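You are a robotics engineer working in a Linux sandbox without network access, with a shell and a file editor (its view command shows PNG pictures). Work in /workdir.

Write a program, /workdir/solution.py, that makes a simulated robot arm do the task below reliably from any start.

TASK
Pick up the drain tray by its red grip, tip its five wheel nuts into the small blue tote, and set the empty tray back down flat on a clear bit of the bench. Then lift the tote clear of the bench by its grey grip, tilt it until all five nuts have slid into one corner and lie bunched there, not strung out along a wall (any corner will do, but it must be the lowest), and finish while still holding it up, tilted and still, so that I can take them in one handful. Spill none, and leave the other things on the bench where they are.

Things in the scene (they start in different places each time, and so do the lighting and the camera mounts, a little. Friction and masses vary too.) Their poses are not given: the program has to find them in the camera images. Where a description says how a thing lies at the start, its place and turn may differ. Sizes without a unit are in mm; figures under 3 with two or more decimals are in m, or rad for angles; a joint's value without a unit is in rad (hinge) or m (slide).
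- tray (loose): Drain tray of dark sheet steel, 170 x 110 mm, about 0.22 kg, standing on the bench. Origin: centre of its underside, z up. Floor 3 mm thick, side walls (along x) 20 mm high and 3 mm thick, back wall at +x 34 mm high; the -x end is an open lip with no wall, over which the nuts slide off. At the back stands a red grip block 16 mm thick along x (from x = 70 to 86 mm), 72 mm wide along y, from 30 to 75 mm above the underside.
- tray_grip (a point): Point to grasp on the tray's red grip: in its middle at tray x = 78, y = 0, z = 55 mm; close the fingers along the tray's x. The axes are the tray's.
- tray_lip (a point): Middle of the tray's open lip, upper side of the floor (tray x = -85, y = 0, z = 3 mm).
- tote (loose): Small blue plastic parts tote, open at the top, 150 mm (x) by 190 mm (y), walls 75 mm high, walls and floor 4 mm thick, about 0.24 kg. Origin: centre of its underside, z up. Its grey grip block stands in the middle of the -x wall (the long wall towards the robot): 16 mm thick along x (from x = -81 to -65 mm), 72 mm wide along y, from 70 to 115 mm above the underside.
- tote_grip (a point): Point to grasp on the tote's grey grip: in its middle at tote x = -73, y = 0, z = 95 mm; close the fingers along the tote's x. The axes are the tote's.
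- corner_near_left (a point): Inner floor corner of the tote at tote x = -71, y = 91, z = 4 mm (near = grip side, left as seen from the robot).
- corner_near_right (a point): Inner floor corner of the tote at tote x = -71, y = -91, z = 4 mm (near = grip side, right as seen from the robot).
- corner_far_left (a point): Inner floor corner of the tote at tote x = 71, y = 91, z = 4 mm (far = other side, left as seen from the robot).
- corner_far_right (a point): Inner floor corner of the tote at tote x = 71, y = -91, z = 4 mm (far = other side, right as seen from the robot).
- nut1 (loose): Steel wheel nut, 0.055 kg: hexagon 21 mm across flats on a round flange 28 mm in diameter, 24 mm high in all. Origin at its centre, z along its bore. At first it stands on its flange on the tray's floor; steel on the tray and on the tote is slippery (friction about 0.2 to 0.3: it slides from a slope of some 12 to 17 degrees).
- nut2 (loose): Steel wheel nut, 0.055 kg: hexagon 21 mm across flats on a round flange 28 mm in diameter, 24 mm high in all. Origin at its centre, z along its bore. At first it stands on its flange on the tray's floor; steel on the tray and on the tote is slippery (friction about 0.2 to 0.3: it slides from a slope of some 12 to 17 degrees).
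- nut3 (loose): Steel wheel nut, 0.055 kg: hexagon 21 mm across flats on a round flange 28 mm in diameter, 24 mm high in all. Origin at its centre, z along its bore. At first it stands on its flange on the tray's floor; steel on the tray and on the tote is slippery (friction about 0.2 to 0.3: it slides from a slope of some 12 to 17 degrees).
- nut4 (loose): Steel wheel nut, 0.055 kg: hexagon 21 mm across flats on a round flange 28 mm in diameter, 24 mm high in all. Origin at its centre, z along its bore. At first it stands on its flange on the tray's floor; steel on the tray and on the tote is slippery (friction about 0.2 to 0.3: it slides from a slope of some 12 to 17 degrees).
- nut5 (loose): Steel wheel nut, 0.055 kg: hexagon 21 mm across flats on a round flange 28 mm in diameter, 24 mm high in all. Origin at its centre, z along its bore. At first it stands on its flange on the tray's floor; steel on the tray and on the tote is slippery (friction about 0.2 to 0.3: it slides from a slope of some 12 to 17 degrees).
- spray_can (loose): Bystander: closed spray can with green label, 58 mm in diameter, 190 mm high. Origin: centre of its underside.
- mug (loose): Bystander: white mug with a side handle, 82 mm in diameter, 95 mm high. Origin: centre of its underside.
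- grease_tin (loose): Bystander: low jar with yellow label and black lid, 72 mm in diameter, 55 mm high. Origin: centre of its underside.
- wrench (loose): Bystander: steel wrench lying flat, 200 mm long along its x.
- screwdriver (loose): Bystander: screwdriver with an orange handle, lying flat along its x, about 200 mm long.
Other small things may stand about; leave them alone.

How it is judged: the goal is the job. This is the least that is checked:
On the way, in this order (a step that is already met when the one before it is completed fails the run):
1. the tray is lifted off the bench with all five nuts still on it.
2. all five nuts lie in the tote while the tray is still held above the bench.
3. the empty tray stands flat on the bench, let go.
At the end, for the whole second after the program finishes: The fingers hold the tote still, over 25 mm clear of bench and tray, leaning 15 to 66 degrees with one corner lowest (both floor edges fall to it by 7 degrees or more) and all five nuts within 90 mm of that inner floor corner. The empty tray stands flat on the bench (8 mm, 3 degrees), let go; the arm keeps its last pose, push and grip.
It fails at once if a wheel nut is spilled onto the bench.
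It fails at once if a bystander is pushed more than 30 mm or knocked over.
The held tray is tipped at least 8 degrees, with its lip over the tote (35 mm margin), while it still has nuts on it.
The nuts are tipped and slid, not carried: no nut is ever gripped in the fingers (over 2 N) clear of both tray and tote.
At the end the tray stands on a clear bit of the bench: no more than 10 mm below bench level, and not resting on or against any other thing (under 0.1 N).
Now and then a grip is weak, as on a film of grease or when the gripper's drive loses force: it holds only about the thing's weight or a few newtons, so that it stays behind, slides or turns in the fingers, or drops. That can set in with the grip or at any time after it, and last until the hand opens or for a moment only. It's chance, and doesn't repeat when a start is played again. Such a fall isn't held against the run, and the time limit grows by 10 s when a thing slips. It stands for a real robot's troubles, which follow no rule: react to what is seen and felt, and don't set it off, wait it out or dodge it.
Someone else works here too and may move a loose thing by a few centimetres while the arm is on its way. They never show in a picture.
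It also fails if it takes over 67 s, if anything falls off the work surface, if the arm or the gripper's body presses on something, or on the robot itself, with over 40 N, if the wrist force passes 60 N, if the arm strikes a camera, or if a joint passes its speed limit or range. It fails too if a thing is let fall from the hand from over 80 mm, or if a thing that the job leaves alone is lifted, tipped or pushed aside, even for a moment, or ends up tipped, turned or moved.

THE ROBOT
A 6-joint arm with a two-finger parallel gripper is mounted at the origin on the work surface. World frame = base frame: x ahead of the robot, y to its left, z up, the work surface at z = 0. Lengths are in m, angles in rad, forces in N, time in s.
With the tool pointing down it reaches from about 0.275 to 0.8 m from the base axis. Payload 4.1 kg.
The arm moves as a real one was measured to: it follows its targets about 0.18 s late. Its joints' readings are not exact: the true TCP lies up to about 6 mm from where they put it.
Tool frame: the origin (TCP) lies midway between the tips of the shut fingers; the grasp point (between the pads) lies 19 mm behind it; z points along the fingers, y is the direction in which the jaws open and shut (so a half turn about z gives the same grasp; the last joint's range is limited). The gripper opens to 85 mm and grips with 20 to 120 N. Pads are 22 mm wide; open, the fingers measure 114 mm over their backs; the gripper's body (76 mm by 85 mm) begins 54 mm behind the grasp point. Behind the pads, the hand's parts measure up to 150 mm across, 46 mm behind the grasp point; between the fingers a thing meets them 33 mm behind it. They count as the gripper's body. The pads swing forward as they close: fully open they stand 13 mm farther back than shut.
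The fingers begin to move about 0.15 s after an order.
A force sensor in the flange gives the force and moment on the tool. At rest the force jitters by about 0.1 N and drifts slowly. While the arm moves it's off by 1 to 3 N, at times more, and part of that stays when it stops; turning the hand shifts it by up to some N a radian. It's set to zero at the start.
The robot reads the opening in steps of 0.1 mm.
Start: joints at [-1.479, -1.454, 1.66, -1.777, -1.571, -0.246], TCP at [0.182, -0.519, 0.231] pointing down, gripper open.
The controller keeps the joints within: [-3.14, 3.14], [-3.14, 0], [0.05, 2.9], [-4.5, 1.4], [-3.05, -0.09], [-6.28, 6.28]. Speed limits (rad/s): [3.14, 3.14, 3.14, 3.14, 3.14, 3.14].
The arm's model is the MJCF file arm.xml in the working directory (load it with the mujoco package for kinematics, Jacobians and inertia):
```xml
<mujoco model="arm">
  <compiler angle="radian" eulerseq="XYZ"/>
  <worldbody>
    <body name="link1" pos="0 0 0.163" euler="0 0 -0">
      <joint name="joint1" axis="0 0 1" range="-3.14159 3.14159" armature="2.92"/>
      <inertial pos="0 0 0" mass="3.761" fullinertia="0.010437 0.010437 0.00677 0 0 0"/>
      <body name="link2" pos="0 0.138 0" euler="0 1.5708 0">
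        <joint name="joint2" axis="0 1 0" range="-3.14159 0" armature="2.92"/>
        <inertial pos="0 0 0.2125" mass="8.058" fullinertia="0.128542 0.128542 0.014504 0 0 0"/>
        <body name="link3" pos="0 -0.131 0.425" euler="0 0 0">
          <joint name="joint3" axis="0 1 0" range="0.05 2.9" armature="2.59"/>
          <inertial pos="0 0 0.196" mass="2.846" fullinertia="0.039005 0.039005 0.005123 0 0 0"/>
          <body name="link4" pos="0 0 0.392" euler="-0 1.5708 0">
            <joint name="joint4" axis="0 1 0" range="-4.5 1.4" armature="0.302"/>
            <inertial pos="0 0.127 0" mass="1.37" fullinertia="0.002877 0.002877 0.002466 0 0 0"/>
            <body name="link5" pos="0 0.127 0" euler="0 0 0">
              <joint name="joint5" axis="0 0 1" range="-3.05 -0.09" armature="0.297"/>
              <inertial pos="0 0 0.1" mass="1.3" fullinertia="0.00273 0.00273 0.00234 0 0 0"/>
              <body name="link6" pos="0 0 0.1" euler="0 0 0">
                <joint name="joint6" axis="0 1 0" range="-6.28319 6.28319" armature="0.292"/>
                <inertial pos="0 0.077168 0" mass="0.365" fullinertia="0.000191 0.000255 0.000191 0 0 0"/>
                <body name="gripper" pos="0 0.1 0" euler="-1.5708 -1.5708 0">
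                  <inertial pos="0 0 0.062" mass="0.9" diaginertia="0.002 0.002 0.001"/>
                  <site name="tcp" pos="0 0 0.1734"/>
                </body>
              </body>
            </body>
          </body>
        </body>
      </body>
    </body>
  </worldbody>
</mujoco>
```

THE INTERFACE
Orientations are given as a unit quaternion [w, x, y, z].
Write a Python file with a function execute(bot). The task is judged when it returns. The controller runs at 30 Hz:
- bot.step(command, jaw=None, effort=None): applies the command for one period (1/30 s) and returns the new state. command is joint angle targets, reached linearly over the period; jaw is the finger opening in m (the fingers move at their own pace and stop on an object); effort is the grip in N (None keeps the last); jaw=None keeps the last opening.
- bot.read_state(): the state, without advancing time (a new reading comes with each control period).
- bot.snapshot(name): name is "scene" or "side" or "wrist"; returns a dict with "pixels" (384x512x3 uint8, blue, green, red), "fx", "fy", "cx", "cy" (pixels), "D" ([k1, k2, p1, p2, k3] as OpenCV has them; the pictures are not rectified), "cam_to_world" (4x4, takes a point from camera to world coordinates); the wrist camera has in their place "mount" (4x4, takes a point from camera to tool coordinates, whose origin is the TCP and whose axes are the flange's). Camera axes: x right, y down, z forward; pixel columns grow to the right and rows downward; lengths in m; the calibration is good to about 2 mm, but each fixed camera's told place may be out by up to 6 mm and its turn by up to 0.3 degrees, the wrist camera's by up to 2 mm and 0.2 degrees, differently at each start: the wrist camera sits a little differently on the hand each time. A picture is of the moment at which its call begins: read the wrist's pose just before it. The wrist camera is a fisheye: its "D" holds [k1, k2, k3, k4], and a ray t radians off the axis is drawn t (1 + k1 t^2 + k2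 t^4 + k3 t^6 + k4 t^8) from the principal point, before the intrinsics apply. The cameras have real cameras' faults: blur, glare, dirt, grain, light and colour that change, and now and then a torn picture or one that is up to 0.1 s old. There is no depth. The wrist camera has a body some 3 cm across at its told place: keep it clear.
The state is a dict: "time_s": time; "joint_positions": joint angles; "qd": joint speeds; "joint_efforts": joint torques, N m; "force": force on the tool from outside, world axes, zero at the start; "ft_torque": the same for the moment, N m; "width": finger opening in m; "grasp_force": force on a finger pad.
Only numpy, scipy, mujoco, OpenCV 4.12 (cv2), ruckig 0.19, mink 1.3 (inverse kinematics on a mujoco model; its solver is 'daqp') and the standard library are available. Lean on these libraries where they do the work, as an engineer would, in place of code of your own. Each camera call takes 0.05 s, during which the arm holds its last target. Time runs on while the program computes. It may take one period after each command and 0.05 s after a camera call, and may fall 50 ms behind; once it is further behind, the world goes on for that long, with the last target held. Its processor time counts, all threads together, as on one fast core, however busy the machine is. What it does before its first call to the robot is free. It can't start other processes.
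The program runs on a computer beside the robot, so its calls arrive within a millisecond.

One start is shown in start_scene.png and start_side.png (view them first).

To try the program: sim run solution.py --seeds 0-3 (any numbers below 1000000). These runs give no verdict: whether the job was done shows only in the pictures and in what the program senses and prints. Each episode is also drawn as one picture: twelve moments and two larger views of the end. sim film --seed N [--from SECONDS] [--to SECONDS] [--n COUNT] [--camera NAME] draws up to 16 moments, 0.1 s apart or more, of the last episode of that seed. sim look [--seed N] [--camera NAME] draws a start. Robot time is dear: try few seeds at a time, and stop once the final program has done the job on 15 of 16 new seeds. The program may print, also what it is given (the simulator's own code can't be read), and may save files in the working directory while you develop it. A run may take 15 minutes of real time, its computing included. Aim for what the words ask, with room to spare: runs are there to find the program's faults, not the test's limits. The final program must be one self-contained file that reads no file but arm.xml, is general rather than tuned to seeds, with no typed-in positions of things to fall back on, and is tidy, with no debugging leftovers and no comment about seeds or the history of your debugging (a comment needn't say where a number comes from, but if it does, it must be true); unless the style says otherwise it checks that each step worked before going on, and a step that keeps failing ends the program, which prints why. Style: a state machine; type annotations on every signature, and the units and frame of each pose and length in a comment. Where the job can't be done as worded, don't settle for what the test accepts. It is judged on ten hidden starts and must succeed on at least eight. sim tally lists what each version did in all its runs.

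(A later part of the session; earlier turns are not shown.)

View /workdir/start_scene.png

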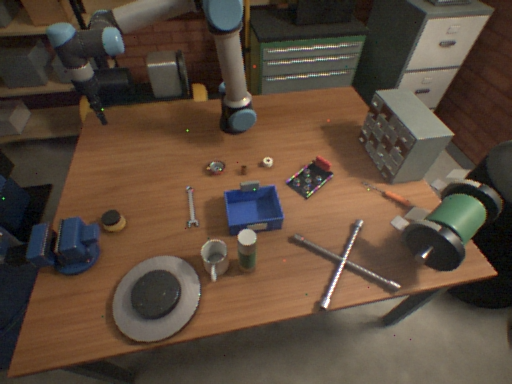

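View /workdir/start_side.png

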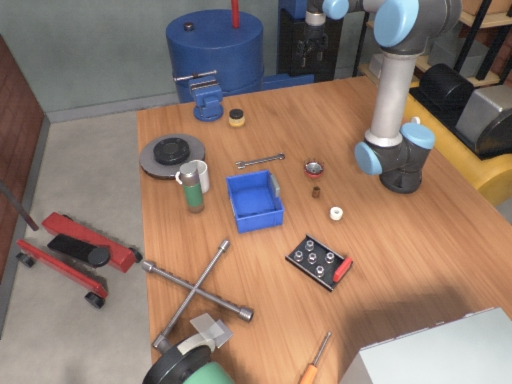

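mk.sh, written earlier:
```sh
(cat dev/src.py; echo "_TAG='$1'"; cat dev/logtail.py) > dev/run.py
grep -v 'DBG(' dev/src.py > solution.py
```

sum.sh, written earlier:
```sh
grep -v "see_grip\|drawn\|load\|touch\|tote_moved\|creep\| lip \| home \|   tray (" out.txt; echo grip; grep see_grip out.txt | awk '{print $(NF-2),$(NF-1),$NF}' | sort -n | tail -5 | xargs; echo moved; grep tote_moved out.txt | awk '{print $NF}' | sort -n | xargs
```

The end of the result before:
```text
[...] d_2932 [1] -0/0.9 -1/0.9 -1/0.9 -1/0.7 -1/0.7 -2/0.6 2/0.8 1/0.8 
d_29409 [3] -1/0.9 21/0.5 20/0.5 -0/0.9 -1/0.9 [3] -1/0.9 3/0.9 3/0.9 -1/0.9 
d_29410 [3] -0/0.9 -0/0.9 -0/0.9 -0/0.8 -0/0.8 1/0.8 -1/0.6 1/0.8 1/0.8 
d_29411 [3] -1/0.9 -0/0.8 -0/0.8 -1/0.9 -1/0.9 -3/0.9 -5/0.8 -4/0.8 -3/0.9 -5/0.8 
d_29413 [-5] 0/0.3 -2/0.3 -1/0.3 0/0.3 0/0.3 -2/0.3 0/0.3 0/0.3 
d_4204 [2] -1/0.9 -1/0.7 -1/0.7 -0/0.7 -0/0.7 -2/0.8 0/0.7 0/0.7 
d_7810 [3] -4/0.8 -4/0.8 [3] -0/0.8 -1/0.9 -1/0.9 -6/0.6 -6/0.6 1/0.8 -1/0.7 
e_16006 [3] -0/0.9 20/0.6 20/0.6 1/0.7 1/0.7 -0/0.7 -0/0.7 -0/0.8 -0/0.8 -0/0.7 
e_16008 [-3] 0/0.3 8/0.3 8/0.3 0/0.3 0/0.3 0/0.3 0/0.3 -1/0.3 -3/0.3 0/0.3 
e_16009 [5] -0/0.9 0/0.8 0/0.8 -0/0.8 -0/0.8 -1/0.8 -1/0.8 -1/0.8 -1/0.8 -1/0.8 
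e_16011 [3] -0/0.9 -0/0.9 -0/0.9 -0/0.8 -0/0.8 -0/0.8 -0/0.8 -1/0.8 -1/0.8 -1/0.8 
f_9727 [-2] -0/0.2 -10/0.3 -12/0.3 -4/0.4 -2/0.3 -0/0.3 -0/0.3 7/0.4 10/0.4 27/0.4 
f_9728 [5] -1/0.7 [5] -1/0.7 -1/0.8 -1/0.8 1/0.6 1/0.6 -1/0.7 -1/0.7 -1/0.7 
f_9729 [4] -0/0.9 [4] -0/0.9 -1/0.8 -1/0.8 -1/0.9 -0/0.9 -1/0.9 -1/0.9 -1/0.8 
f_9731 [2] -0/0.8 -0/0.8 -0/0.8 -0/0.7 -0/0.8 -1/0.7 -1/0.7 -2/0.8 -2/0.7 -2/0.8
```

```bash
cd /workdir && sh dev/mk.sh g && python -m pyflakes solution.py; awk 'length>120' solution.py; wc -l solution.py; cat solution.py | head -450
```

```bash
cd /workdir && sed -n 451,870p solution.py
```

```bash
cd /workdir && sed -n 871,1400p solution.py; cat dev/sum.sh
```

```text
1310 solution.py
"""Tip five wheel nuts from a drain tray into a tote, then present them bunched in one corner of it.

Units are m, rad, N and s. A pose is a 4x4 matrix; `a_in_b` takes points from frame a to frame b, and a
pose named without a frame is in the world (robot base) frame.
"""
from __future__ import annotations

import itertools
from collections import Counter
from dataclasses import dataclass
from enum import Enum, auto
from typing import Any, Callable, Sequence

import cv2
import mink
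import mujoco
import numpy as np
import ruckig
from scipy.spatial.transform import Rotation

cv2.setNumThreads(1)

Array = np.ndarray
Path = Callable[[float], Array]  # progress 0..1 -> pose (m, world)


# ------------------------------------------------------------------------------------------ geometry

def pose(xyz: Sequence[float] = (0, 0, 0), rotvec: Sequence[float] = (0, 0, 0)) -> Array:
    """Pose from a position (m) and a rotation vector (rad), both in the parent frame."""
    out = np.eye(4)
    out[:3, :3] = cv2.Rodrigues(np.array(rotvec, float))[0]
    out[:3, 3] = xyz
    return out


def flat(x: float, y: float, yaw: float, z: float = 0.0) -> Array:
    """Level pose at x, y, z (m), turned by yaw (rad), in the parent frame."""
    return pose((x, y, z), (0, 0, yaw))


def raised(frame: Array, dz: float) -> Array:
    """The pose moved by dz (m) along world z."""
    return pose((0, 0, dz)) @ frame


def apply(frame: Array, points: Array) -> Array:
    """Points (m) taken from the pose's own frame to its parent frame."""
    return points @ frame[:3, :3].T + frame[:3, 3]


def inverse(frame: Array) -> Array:
    """The parent frame's pose (m) in the pose's own frame."""
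    return np.linalg.inv(frame)


def yaw_of(frame: Array) -> float:
    """Heading (rad) of the pose's x axis in the parent frame."""
    return float(np.arctan2(frame[1, 0], frame[0, 0]))


def lean_of(frame: Array) -> float:
    """Angle (rad) between the pose's z axis and the parent's."""
    return float(np.arccos(np.clip(frame[2, 2], -1, 1)))


def is_level(frame: Array) -> bool:
    """Whether the pose's z axis is the parent's."""
    return lean_of(frame) < 1e-3


def wrap(angle: float) -> float:
    """The same angle (rad) between -pi and pi."""
    return (angle + np.pi) % (2 * np.pi) - np.pi


def gap(a: Array, b: Array) -> tuple[float, float]:
    """Distance (m) and angle (rad) between two poses in one frame."""
    turn = np.arccos(np.clip((np.trace(a[:3, :3].T @ b[:3, :3]) - 1) / 2, -1, 1))
    return float(np.linalg.norm(a[:3, 3] - b[:3, 3])), float(turn)


def grid(*axes: Sequence[float]) -> Array:
    """All combinations of the given coordinates, one per row."""
    return np.stack(np.meshgrid(*axes, indexing="ij"), -1).reshape(-1, len(axes))


def boxes_mm(*rows: Sequence[float]) -> Array:
    """Boxes given as (x0, x1, y0, y1, z0, z1) in mm -> array [box, axis, low/high] in m."""
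    return np.array(rows, float).reshape(-1, 3, 2) / 1000


def ray_hits(eye: Array, rays: Array, boxes: Array) -> Array:
    """Where each ray enters each box, in ray lengths (inf if it misses); all in the boxes' frame (m)."""
    rays = np.where(np.abs(rays) < 1e-9, 1e-9, rays)[:, None, :]
    low, high = (boxes[:, :, 0] - eye) / rays, (boxes[:, :, 1] - eye) / rays
    enter, leave = np.minimum(low, high).max(-1), np.maximum(low, high).min(-1)
    return np.where((enter < leave) & (leave > 0), enter, np.inf)


# -------------------------------------------------------------------------------------------- things

@dataclass(frozen=True, eq=False)
class Thing:
    """A thing to be handled, as coloured boxes; all lengths in m in its own frame."""
    name: str
    boxes: Array
    colours: tuple[str, ...]  # one per box
    grip: Array  # the point to grasp
    slices: tuple[tuple[str, int, float], ...]  # (colour, box, height in m) of the sections to search for
    heading: float  # rad, how far its x axis can be turned from the world's
    play: tuple[int, ...]  # the ways it can slip in the fingers, of (x, y, z, turn about x, y, z)
    slack: float  # m, the least slip that the wrist camera tells for sure

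    def edge_samples(self) -> tuple[Array, Array]:
        """Points (m, own frame) along the edges of all boxes, and the edges' directions."""
        points, along = [], []
        for box, axis in itertools.product(self.boxes, range(3)):
            length = box[axis, 1] - box[axis, 0]
            if length > 0.012:
                axes = list(box)
                axes[axis] = np.linspace(box[axis, 0] + 0.005, box[axis, 1] - 0.005, int(length / 0.008) + 1)
                points.append(grid(*axes))
                along.append(np.tile(np.eye(3)[axis], (len(points[-1]), 1)))
        return np.vstack(points), np.vstack(along)


TRAY = Thing(name="tray",
             boxes=boxes_mm((-85, 85, -55, 55, 0, 3), (70, 86, -36, 36, 30, 75), (-86, 86, 52, 56, 0, 22),
                            (-86, 86, -56, -52, 0, 22), (82, 86, -56, 56, 0, 35)),  # floor, grip, three walls
             colours=("steel", "red", "steel", "steel", "steel"), grip=np.array([0.078, 0, 0.055]),
             slices=(("steel", 0, 0.010), ("red", 1, 0.062)), heading=np.pi, play=(2,), slack=0.010)
TOTE = Thing(name="tote",
             boxes=boxes_mm((-75, 75, -95, 95, 0, 75), (-81, -65, -36, 36, 70, 115),
                            (-79, 79, -99, 99, 70, 76)),  # body, grip, rim
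             colours=("blue", "grey", "blue"), grip=np.array([-0.073, 0, 0.095]),
             slices=(("blue", 2, 0.073), ("blue", 0, 0.005)), heading=np.pi / 2, play=(1, 2, 3), slack=0.010)
TOTE_INSIDE = np.array([0.071, 0.091])  # m, half the inner floor along the tote's x and y
TRAY_LIP = np.array([-0.085, 0, 0])  # m, tray frame: the lip's underside
TRAY_UNDERSIDE = grid(np.linspace(-0.085, 0.085, 35), np.linspace(-0.057, 0.057, 5), [0.0])  # m, tray frame
TRAY_RIM = np.vstack([grid(np.linspace(-0.085, 0.085, 9), [-0.057, 0.057], [0.0]),
                      grid([-0.085, 0.085], [-0.028, 0, 0.028], [0.0])])  # m, tray frame
GRIP_THICKNESS = 0.016  # m, of both grips
CAN_RADIUS, CAN_HEIGHT = 0.029, 0.190  # m
NUTS = 5
NUT_AREA = 600  # mm^2, about what one nut covers
GOOD_MATCH = 0.65  # share of an outline that must be found for a fit to count
REACH = (0.275, 0.8)  # m from the base axis, tool pointing down


# -------------------------------------------------------------------------------------------- vision

def hand_boxes(width: float) -> Array:
    """The gripper and wrist as boxes (m, tool frame) at a finger opening (m)."""
    half, share = width * 500, width / 0.085  # mm; share of the full opening
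    rows = [(-38, 38, -45, 45, -130, -105), (-45, 45, -45, 45, -330, -130)]
    links = [(half + 10, 2 - 13 * share)]  # mm: outer y and foremost z of each step of a finger's outline
    links += zip(np.linspace(34 + 36 * share, 68 + 6 * share, 4), np.linspace(-42 - 17 * share, -78 - 21 * share, 4))
    for outer, front in links:
        rows += [(-14, 14, half - 2, outer, -130, front), (-14, 14, -outer, 2 - half, -130, front)]
    return boxes_mm(*rows)


class View:
    """One picture with its camera model, colour measures and whatever is known to block it."""

    def __init__(self, shot: dict[str, Any], tool: Array, width: float) -> None:
        """tool: the TCP's pose (m, world) and width: the finger opening (m) when the picture was taken."""
        self.fisheye = "mount" in shot
        self.camera = tool @ shot["mount"] if self.fisheye else np.array(shot["cam_to_world"])  # m, world
        self.world_in_camera = inverse(self.camera)
        self.focal = np.array([shot["fx"], shot["fy"]])
        self.centre = np.array([shot["cx"], shot["cy"]])
        self.distortion = np.array(shot["D"])
        self.pixels = shot["pixels"]
        self.blockers = [(inverse(tool), hand_boxes(width))]  # (world in the blocker's frame, its boxes)
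        smooth = cv2.GaussianBlur(self.pixels.astype(np.float32), (0, 0), 0.8)
        b, g, r = cv2.split(np.log(smooth + 12))
        self.redder, self.yellower, self.light = r - g, g - b, (r + g + b) / 3
        # The bench fills most of the arm's reach, so the median there is the wood's colour.
        spots = grid(np.linspace(0.25, 0.75, 21), np.linspace(-0.4, 0.5, 37), [0.0])
        spots = self.project(spots[self.sees(spots)])
        self.wood = [float(np.median(sample(plane, spots))) if len(spots) else 0.0
                     for plane in (self.redder, self.yellower, self.light)]
        duller = self.wood[0] - self.redder, self.wood[1] - self.yellower
        bluer = -self.yellower - 0.6 * self.redder
        green = cv2.blur(duller[0] - np.maximum(duller[1] + 0.06, 0.08), (3, 3)) * (self.yellower > -0.15)
        steel = 1.5 * duller[1] + np.maximum(duller[0], 0) + 0.2 * np.clip(self.wood[2] - self.light, 0, 1)
        steel *= np.clip(0.55 / max(1.5 * self.wood[1] + self.wood[0], 0.1), 1, 2.5)  # washed-out pictures
        self.colour = {  # about 1 on that colour, and 0 or less on wood
            "blue": np.clip(bluer / 0.3, -0.5, 1),
            "red": np.clip(self.redder - 1.5 * np.maximum(self.yellower, 0) - 0.1, 0, 0.7) / 0.6,
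            "green": np.clip(green / 0.17, 0, 1),
            "steel": np.clip(steel, 0, 1) * np.clip(1.8 - 4 * bluer, 0, 1),
        }

    def project(self, points: Array) -> Array:
        """Pixel columns and rows of points (m, world); far outside the picture if out of the field of view."""
        p = apply(self.world_in_camera, points)
        radial = np.hypot(p[:, 0], p[:, 1]) + 1e-12
        angle = np.arctan2(radial, p[:, 2])
        k = self.distortion
        if self.fisheye:
            t2 = angle * angle
            xy = p[:, :2] * (angle * (1 + t2 * (k[0] + t2 * (k[1] + t2 * (k[2] + t2 * k[3])))) / radial)[:, None]
        else:
            x, y = (p[:, :2] / np.maximum(p[:, 2:], 1e-3)).T
            r2 = x * x + y * y
            scale = 1 + r2 * (k[0] + r2 * (k[1] + r2 * k[4]))
            xy = np.stack([x * scale + 2 * k[2] * x * y + k[3] * (r2 + 2 * x * x),
                           y * scale + 2 * k[3] * x * y + k[2] * (r2 + 2 * y * y)], 1)
        return np.where(angle[:, None] < (1.4 if self.fisheye else 0.9), xy * self.focal + self.centre, -1e3)

    def sees(self, points: Array) -> Array:
        """Which points (m, world) are in the picture and not behind a known blocker."""
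        pixel = self.project(points)
        seen = ((pixel > 2) & (pixel < np.array(self.pixels.shape[1::-1]) - 3)).all(1)
        for frame, boxes in self.blockers:
            eye = apply(frame, self.camera[:3, 3])
            rays = apply(frame, points) - eye
            bounds = np.stack([boxes[:, :, 0].min(0), boxes[:, :, 1].max(0)], 1)[None]
            near = np.flatnonzero(seen & (ray_hits(eye, rays, bounds)[:, 0] < 1))
            seen[near] = ray_hits(eye, rays[near], boxes).min(1) >= 1
        return seen

    def block(self, boxes: Array, where: Array) -> None:
        """Note that boxes (m, own frame) at this pose (m, world) hide what is behind them."""
        self.blockers.append((inverse(where), boxes + np.array([-0.002, 0.002])))


def sample(plane: Array, pixel: Array) -> Array:
    """The image plane's values at sub-pixel positions [..., (column, row)]."""
    spots = pixel.reshape(-1, 2).astype(np.float32)
    spots = np.pad(spots, ((0, 256 - len(spots) % 256), (0, 0))).reshape(-1, 256, 2)
    values = cv2.remap(plane, spots, None, cv2.INTER_LINEAR, borderMode=cv2.BORDER_REPLICATE)
    return values.ravel()[:pixel.size // 2].reshape(pixel.shape[:-1])


@dataclass
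class Patch:
    """A square of the bench, cut into cells; maps over it are indexed [x, y]."""
    centre: Array  # x, y (m, world)
    half: float  # m
    cell: float  # m

    @property
    def offsets(self) -> Array:
        """The cells' distances (m) from the centre along either world axis."""
        count = int(round(self.half / self.cell))
        return np.arange(-count, count + 1) * self.cell

    def points(self, z: float) -> Array:
        """The cells' centres (m, world) at height z (m)."""
        return grid(self.centre[0] + self.offsets, self.centre[1] + self.offsets, [z])

    def section(self, views: Sequence[View], colour: str, z: float) -> Array:
        """How much of a colour the views see, on average, in each cell at height z (m, world)."""
        points = self.points(z)
        total, count = np.zeros(len(points)), np.zeros(len(points))
        for view in views:
            seen = view.sees(points)
            total += seen * np.maximum(sample(view.colour[colour], view.project(points)), 0)
            count += seen
        return (total / np.maximum(count, 1)).reshape(len(self.offsets), -1).astype(np.float32)

    def outside(self, box: Array, yaw: float) -> Array:
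        """Kernel of the distances (m) outside a box's plan (m, own frame) that is turned by yaw (rad)."""
        count = int((np.linalg.norm(np.abs(box[:2]).max(1)) + 0.03) / self.cell)
        span = np.arange(-count, count + 1) * self.cell
        local = grid(span, span) @ flat(0, 0, yaw)[:2, :2]
        return np.maximum(box[:2, 0] - local, local - box[:2, 1]).max(1).reshape(len(span), -1)


WORKSPACE = Patch(np.array([0.7, 0.0]), 0.6, 0.008)  # ahead of the robot's base


def correlate(plane: Array, kernel: Array) -> Array:
    return cv2.filter2D(plane, -1, kernel.astype(np.float32), borderType=cv2.BORDER_CONSTANT)


def contrast_kernel(distance: Array) -> Array:
    """Kernel giving the mean inside a shape less the mean around it, from distances (m) outside the shape."""
    inside, around = distance <= 0, (distance > 0.004) & (distance < 0.025)
    return inside / inside.sum() - around / around.sum()


def within_reach(patch: Patch, slack: float) -> Array:
    """Map of the cells that lie in the arm's reach, give or take slack (m)."""
    radius = np.linalg.norm(patch.points(0), axis=1).reshape(len(patch.offsets), -1)
    return (radius > REACH[0] - slack) & (radius < REACH[1] + slack)


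def search(views: Sequence[View], thing: Thing, patch: Patch, yaws: Array) -> list[Array]:
    """Up to three rough poses (m, world) of a thing standing on the patch at one of the yaws (rad), best first."""
    sections = [patch.section(views, colour, z) for colour, _, z in thing.slices]
    points, allowed = patch.points(0), within_reach(patch, 0.03)
    scored = []
    for yaw in yaws:
        score = allowed * sum(correlate(section, contrast_kernel(patch.outside(thing.boxes[box], yaw)))
                              for section, (_, box, _) in zip(sections, thing.slices))
        scored.append((float(score.max()), flat(*points[score.argmax(), :2], yaw)))
    found: list[Array] = []
    for _, where in sorted(scored, key=lambda item: -item[0]):
        if len(found) < 3 and all(gap(where, other)[1] > 0.6 for other in found):
            found.append(where)
    return found


def find_can(views: Sequence[View], patch: Patch) -> Array | None:
    """The spray can's x, y (m, world) where two views agree on its green label; None if they do not."""
    span = np.arange(-10, 11) * patch.cell
    kernel = contrast_kernel(np.hypot(span[:, None], span) - CAN_RADIUS)
    scores = [correlate(np.mean([patch.section([view], "green", z) for z in (0.045, 0.075, 0.105)], axis=0), kernel)
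              for view in views]
    score = np.sqrt(np.maximum(np.sort(scores, axis=0)[-2:], 0).prod(0)) * within_reach(patch, 0.06)
    return patch.points(0)[score.argmax(), :2] if score.max() > 0.13 else None


def outline(view: View, thing: Thing, where: Array) -> list[tuple[str, Array, Array]]:
    """The colour edges that a thing at this pose (m, world) shows in the view.

    For each colour: points on its edge (m, thing's frame) and the outward unit normals in the picture.
    """
    points, along = thing.edge_samples()
    eye = apply(inverse(where), view.camera[:3, 3])
    rays = points - eye
    across = np.cross(rays, along)
    across *= 0.002 / (np.linalg.norm(across, axis=1, keepdims=True) + 1e-12)
    sides = []
    for sign in (1, -1):
        hits = ray_hits(eye, rays + sign * across, thing.boxes)
        sides.append(np.where(np.isfinite(hits.min(1)), np.array(thing.colours)[hits.argmin(1)], "bench"))
    visible = (ray_hits(eye, rays, thing.boxes).min(1) > 0.995) & view.sees(apply(where, points))
    edges = []
    for colour in sorted(set(thing.colours) & set(view.colour)):
        beside = ["bench", "steel"] if colour == "red" else ["bench"]
        outward = (((sides[1] == colour) & np.isin(sides[0], beside)).astype(float)
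                   - ((sides[0] == colour) & np.isin(sides[1], beside)))
        keep = visible & (outward != 0)
        if keep.any():
            here = view.project(apply(where, points[keep]))
            tangent = view.project(apply(where, points[keep] + 0.001 * along[keep])) - here
            out = view.project(apply(where, points[keep] + outward[keep, None] * across[keep] / 2)) - here
            normal = tangent[:, ::-1] * (1, -1)
            normal *= (np.sign((normal * out).sum(1)) / (np.linalg.norm(normal, axis=1) + 1e-9))[:, None]
            edges.append((colour, points[keep], normal))
    return edges


# The ways in which a fit may move a thing, of (x, y, z, turn about x, y, z) in the thing's frame.
LEVEL, ANY_WAY = (0, 1, 2, 5), (0, 1, 2, 3, 4, 5)


def fit(views: Sequence[View], thing: Thing, guess: Array, freedom: Sequence[int] = LEVEL,
        spans: Sequence[float] = (0.018, 0.012, 0.008, 0.005)) -> tuple[Array, float]:
    """Fit a thing's outline to the colour edges in the views, starting from a guess (m, world).

    Each round looks for edges within one of the spans (m). Returns the pose (m, world) and the share of the
    outline that was matched.
    """
    where, matched = guess, 0.0
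    pivot = pose(thing.grip)
    axes = np.eye(6)[list(freedom)]

    def moved(step: Array) -> Array:
        """The pose after a step (m and rad, thing's frame) about the grip."""
        return where @ pivot @ pose(step[:3], step[3:]) @ inverse(pivot)

    for span in spans:
        rows, errors, strengths = [], [], []
        nudged = [moved(axis * 1e-4) for axis in axes]
        for view in views:
            scale = view.focal[0] / np.linalg.norm(where[:3, 3] - view.camera[:3, 3])  # pixels per m
            reach = max(3.0, span * scale)
            offsets = np.arange(-reach - 1.5, reach + 1.6, 0.5)
            for colour, points, normal in outline(view, thing, where):
                pixel = view.project(apply(where, points))
                profile = sample(view.colour[colour], pixel[:, None] + offsets[:, None] * normal[:, None])
                fall = profile[:, :-6] - profile[:, 6:]
                peak = (fall * (1 - 0.4 * (offsets[3:-3] / reach) ** 2)).argmax(1)
                weight = np.maximum(fall, 1e-6) ** 2 * (np.abs(np.arange(fall.shape[1]) - peak[:, None]) <= 3)
                errors.append(weight @ offsets[3:-3] / weight.sum(1))
                strengths.append(np.clip((fall[np.arange(len(peak)), peak] - 0.08) / 0.2, 0, 1))
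                rows.append(np.stack([((view.project(apply(frame, points)) - pixel) * normal).sum(1) / 1e-4
                                      for frame in nudged], 1))
        if not rows:
            return where, 0.0
        jacobian, error, strength = map(np.concatenate, (rows, errors, strengths))
        damping = np.diag(axes @ np.array([1e4, 1e4, 1e4, 50, 50, 50]))
        step, weight = np.zeros(len(axes)), strength
        for softness in (4.0, 2.0, 1.5, 1.0, 1.0, 1.0):
            step = np.linalg.solve(jacobian.T * weight @ jacobian + damping, jacobian.T @ (weight * error))
            left = error - jacobian @ step
            weight = strength / (1 + (left / softness) ** 2)
        where = moved(step @ axes)
        matched = float(np.mean((strength > 0.3) & (np.abs(left) < 2.5)))
    return where, matched


def best_fit(views: Sequence[View], thing: Thing, guesses: Sequence[Array], freedom: Sequence[int],
             enough: float) -> tuple[Array, float]:
    """The best fit from several guesses (m, world), stopping at the first whose matched share is enough."""
    best = (guesses[0], 0.0)
    for guess in guesses:
        best = max(best, fit(views, thing, guess, freedom), key=lambda result: result[1])
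        if best[1] > enough:
            break
    return best


def locate(views: Sequence[View], thing: Thing, last: Array | None = None) -> Array | None:
    """Pose (m, world) of a thing standing on the bench, near its last pose (m, world) if there is one."""
    if last is None:
        guesses = search(views, thing, WORKSPACE, np.arange(-thing.heading, thing.heading, np.radians(10)))
    else:
        yaws = yaw_of(last) + np.radians(np.arange(-30, 31, 6))
        guesses = [last, *search(views, thing, Patch(last[:2, 3], 0.2, 0.005), yaws)]
    where, matched = best_fit(views, thing, guesses, LEVEL, 0.9)
    return flat(*where[:2, 3], yaw_of(where)) if matched > GOOD_MATCH else None


def locate_fallen_tray(views: Sequence[View], last: Array) -> Array | None:
    """Pose (m, world) of the tray lying at any tilt near its last pose (m, world)."""
    patch = Patch(apply(last, TRAY.grip)[:2], 0.16, 0.006)
    heights = np.arange(0.03, 0.19, 0.01)
    red = np.array([cv2.blur(patch.section(views, "red", z) ** 2, (5, 5)).ravel() for z in heights])
    level, cell = np.unravel_index(red.argmax(), red.shape)
    grip = patch.points(heights[level])[cell]
    floor = grid(np.linspace(-0.075, 0.06, 8), np.linspace(-0.045, 0.045, 5), [0.005])  # m, tray frame
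    around = np.vstack([TRAY_RIM * (1.2, 1.3, 1), TRAY_RIM * (1.3, 1.5, 1)])  # m, tray frame

    def steeliness(points: Array) -> float:
        return float(np.mean([sample(view.colour["steel"], view.project(points)) for view in views]))

    guesses = [flat(*grip[:2], yaw_of(last) + yaw, grip[2]) @ pose(rotvec=(roll, pitch, 0)) @ pose(-TRAY.grip)
               for yaw, pitch, roll in np.radians(grid(range(-45, 46, 15), range(-48, 49, 12), (-20, 0, 20)))]
    guesses = [where for where in guesses if apply(where, TRAY_RIM)[:, 2].min() > -0.02]
    guesses.sort(key=lambda where: steeliness(apply(where, around)) - steeliness(apply(where, floor)))
    if not guesses:
        return None
    where, matched = best_fit(views, TRAY, guesses[:5], ANY_WAY, 0.85)
    return where if matched > 0.5 else None


def disc(diameter: int) -> Array:
    """Round kernel of this diameter (cells)."""
    return cv2.getStructuringElement(cv2.MORPH_ELLIPSE, (diameter, diameter))


def floor_pixels(view: View, thing: Thing, where: Array, limits: Array) -> tuple[Array, Array, Array]:
```

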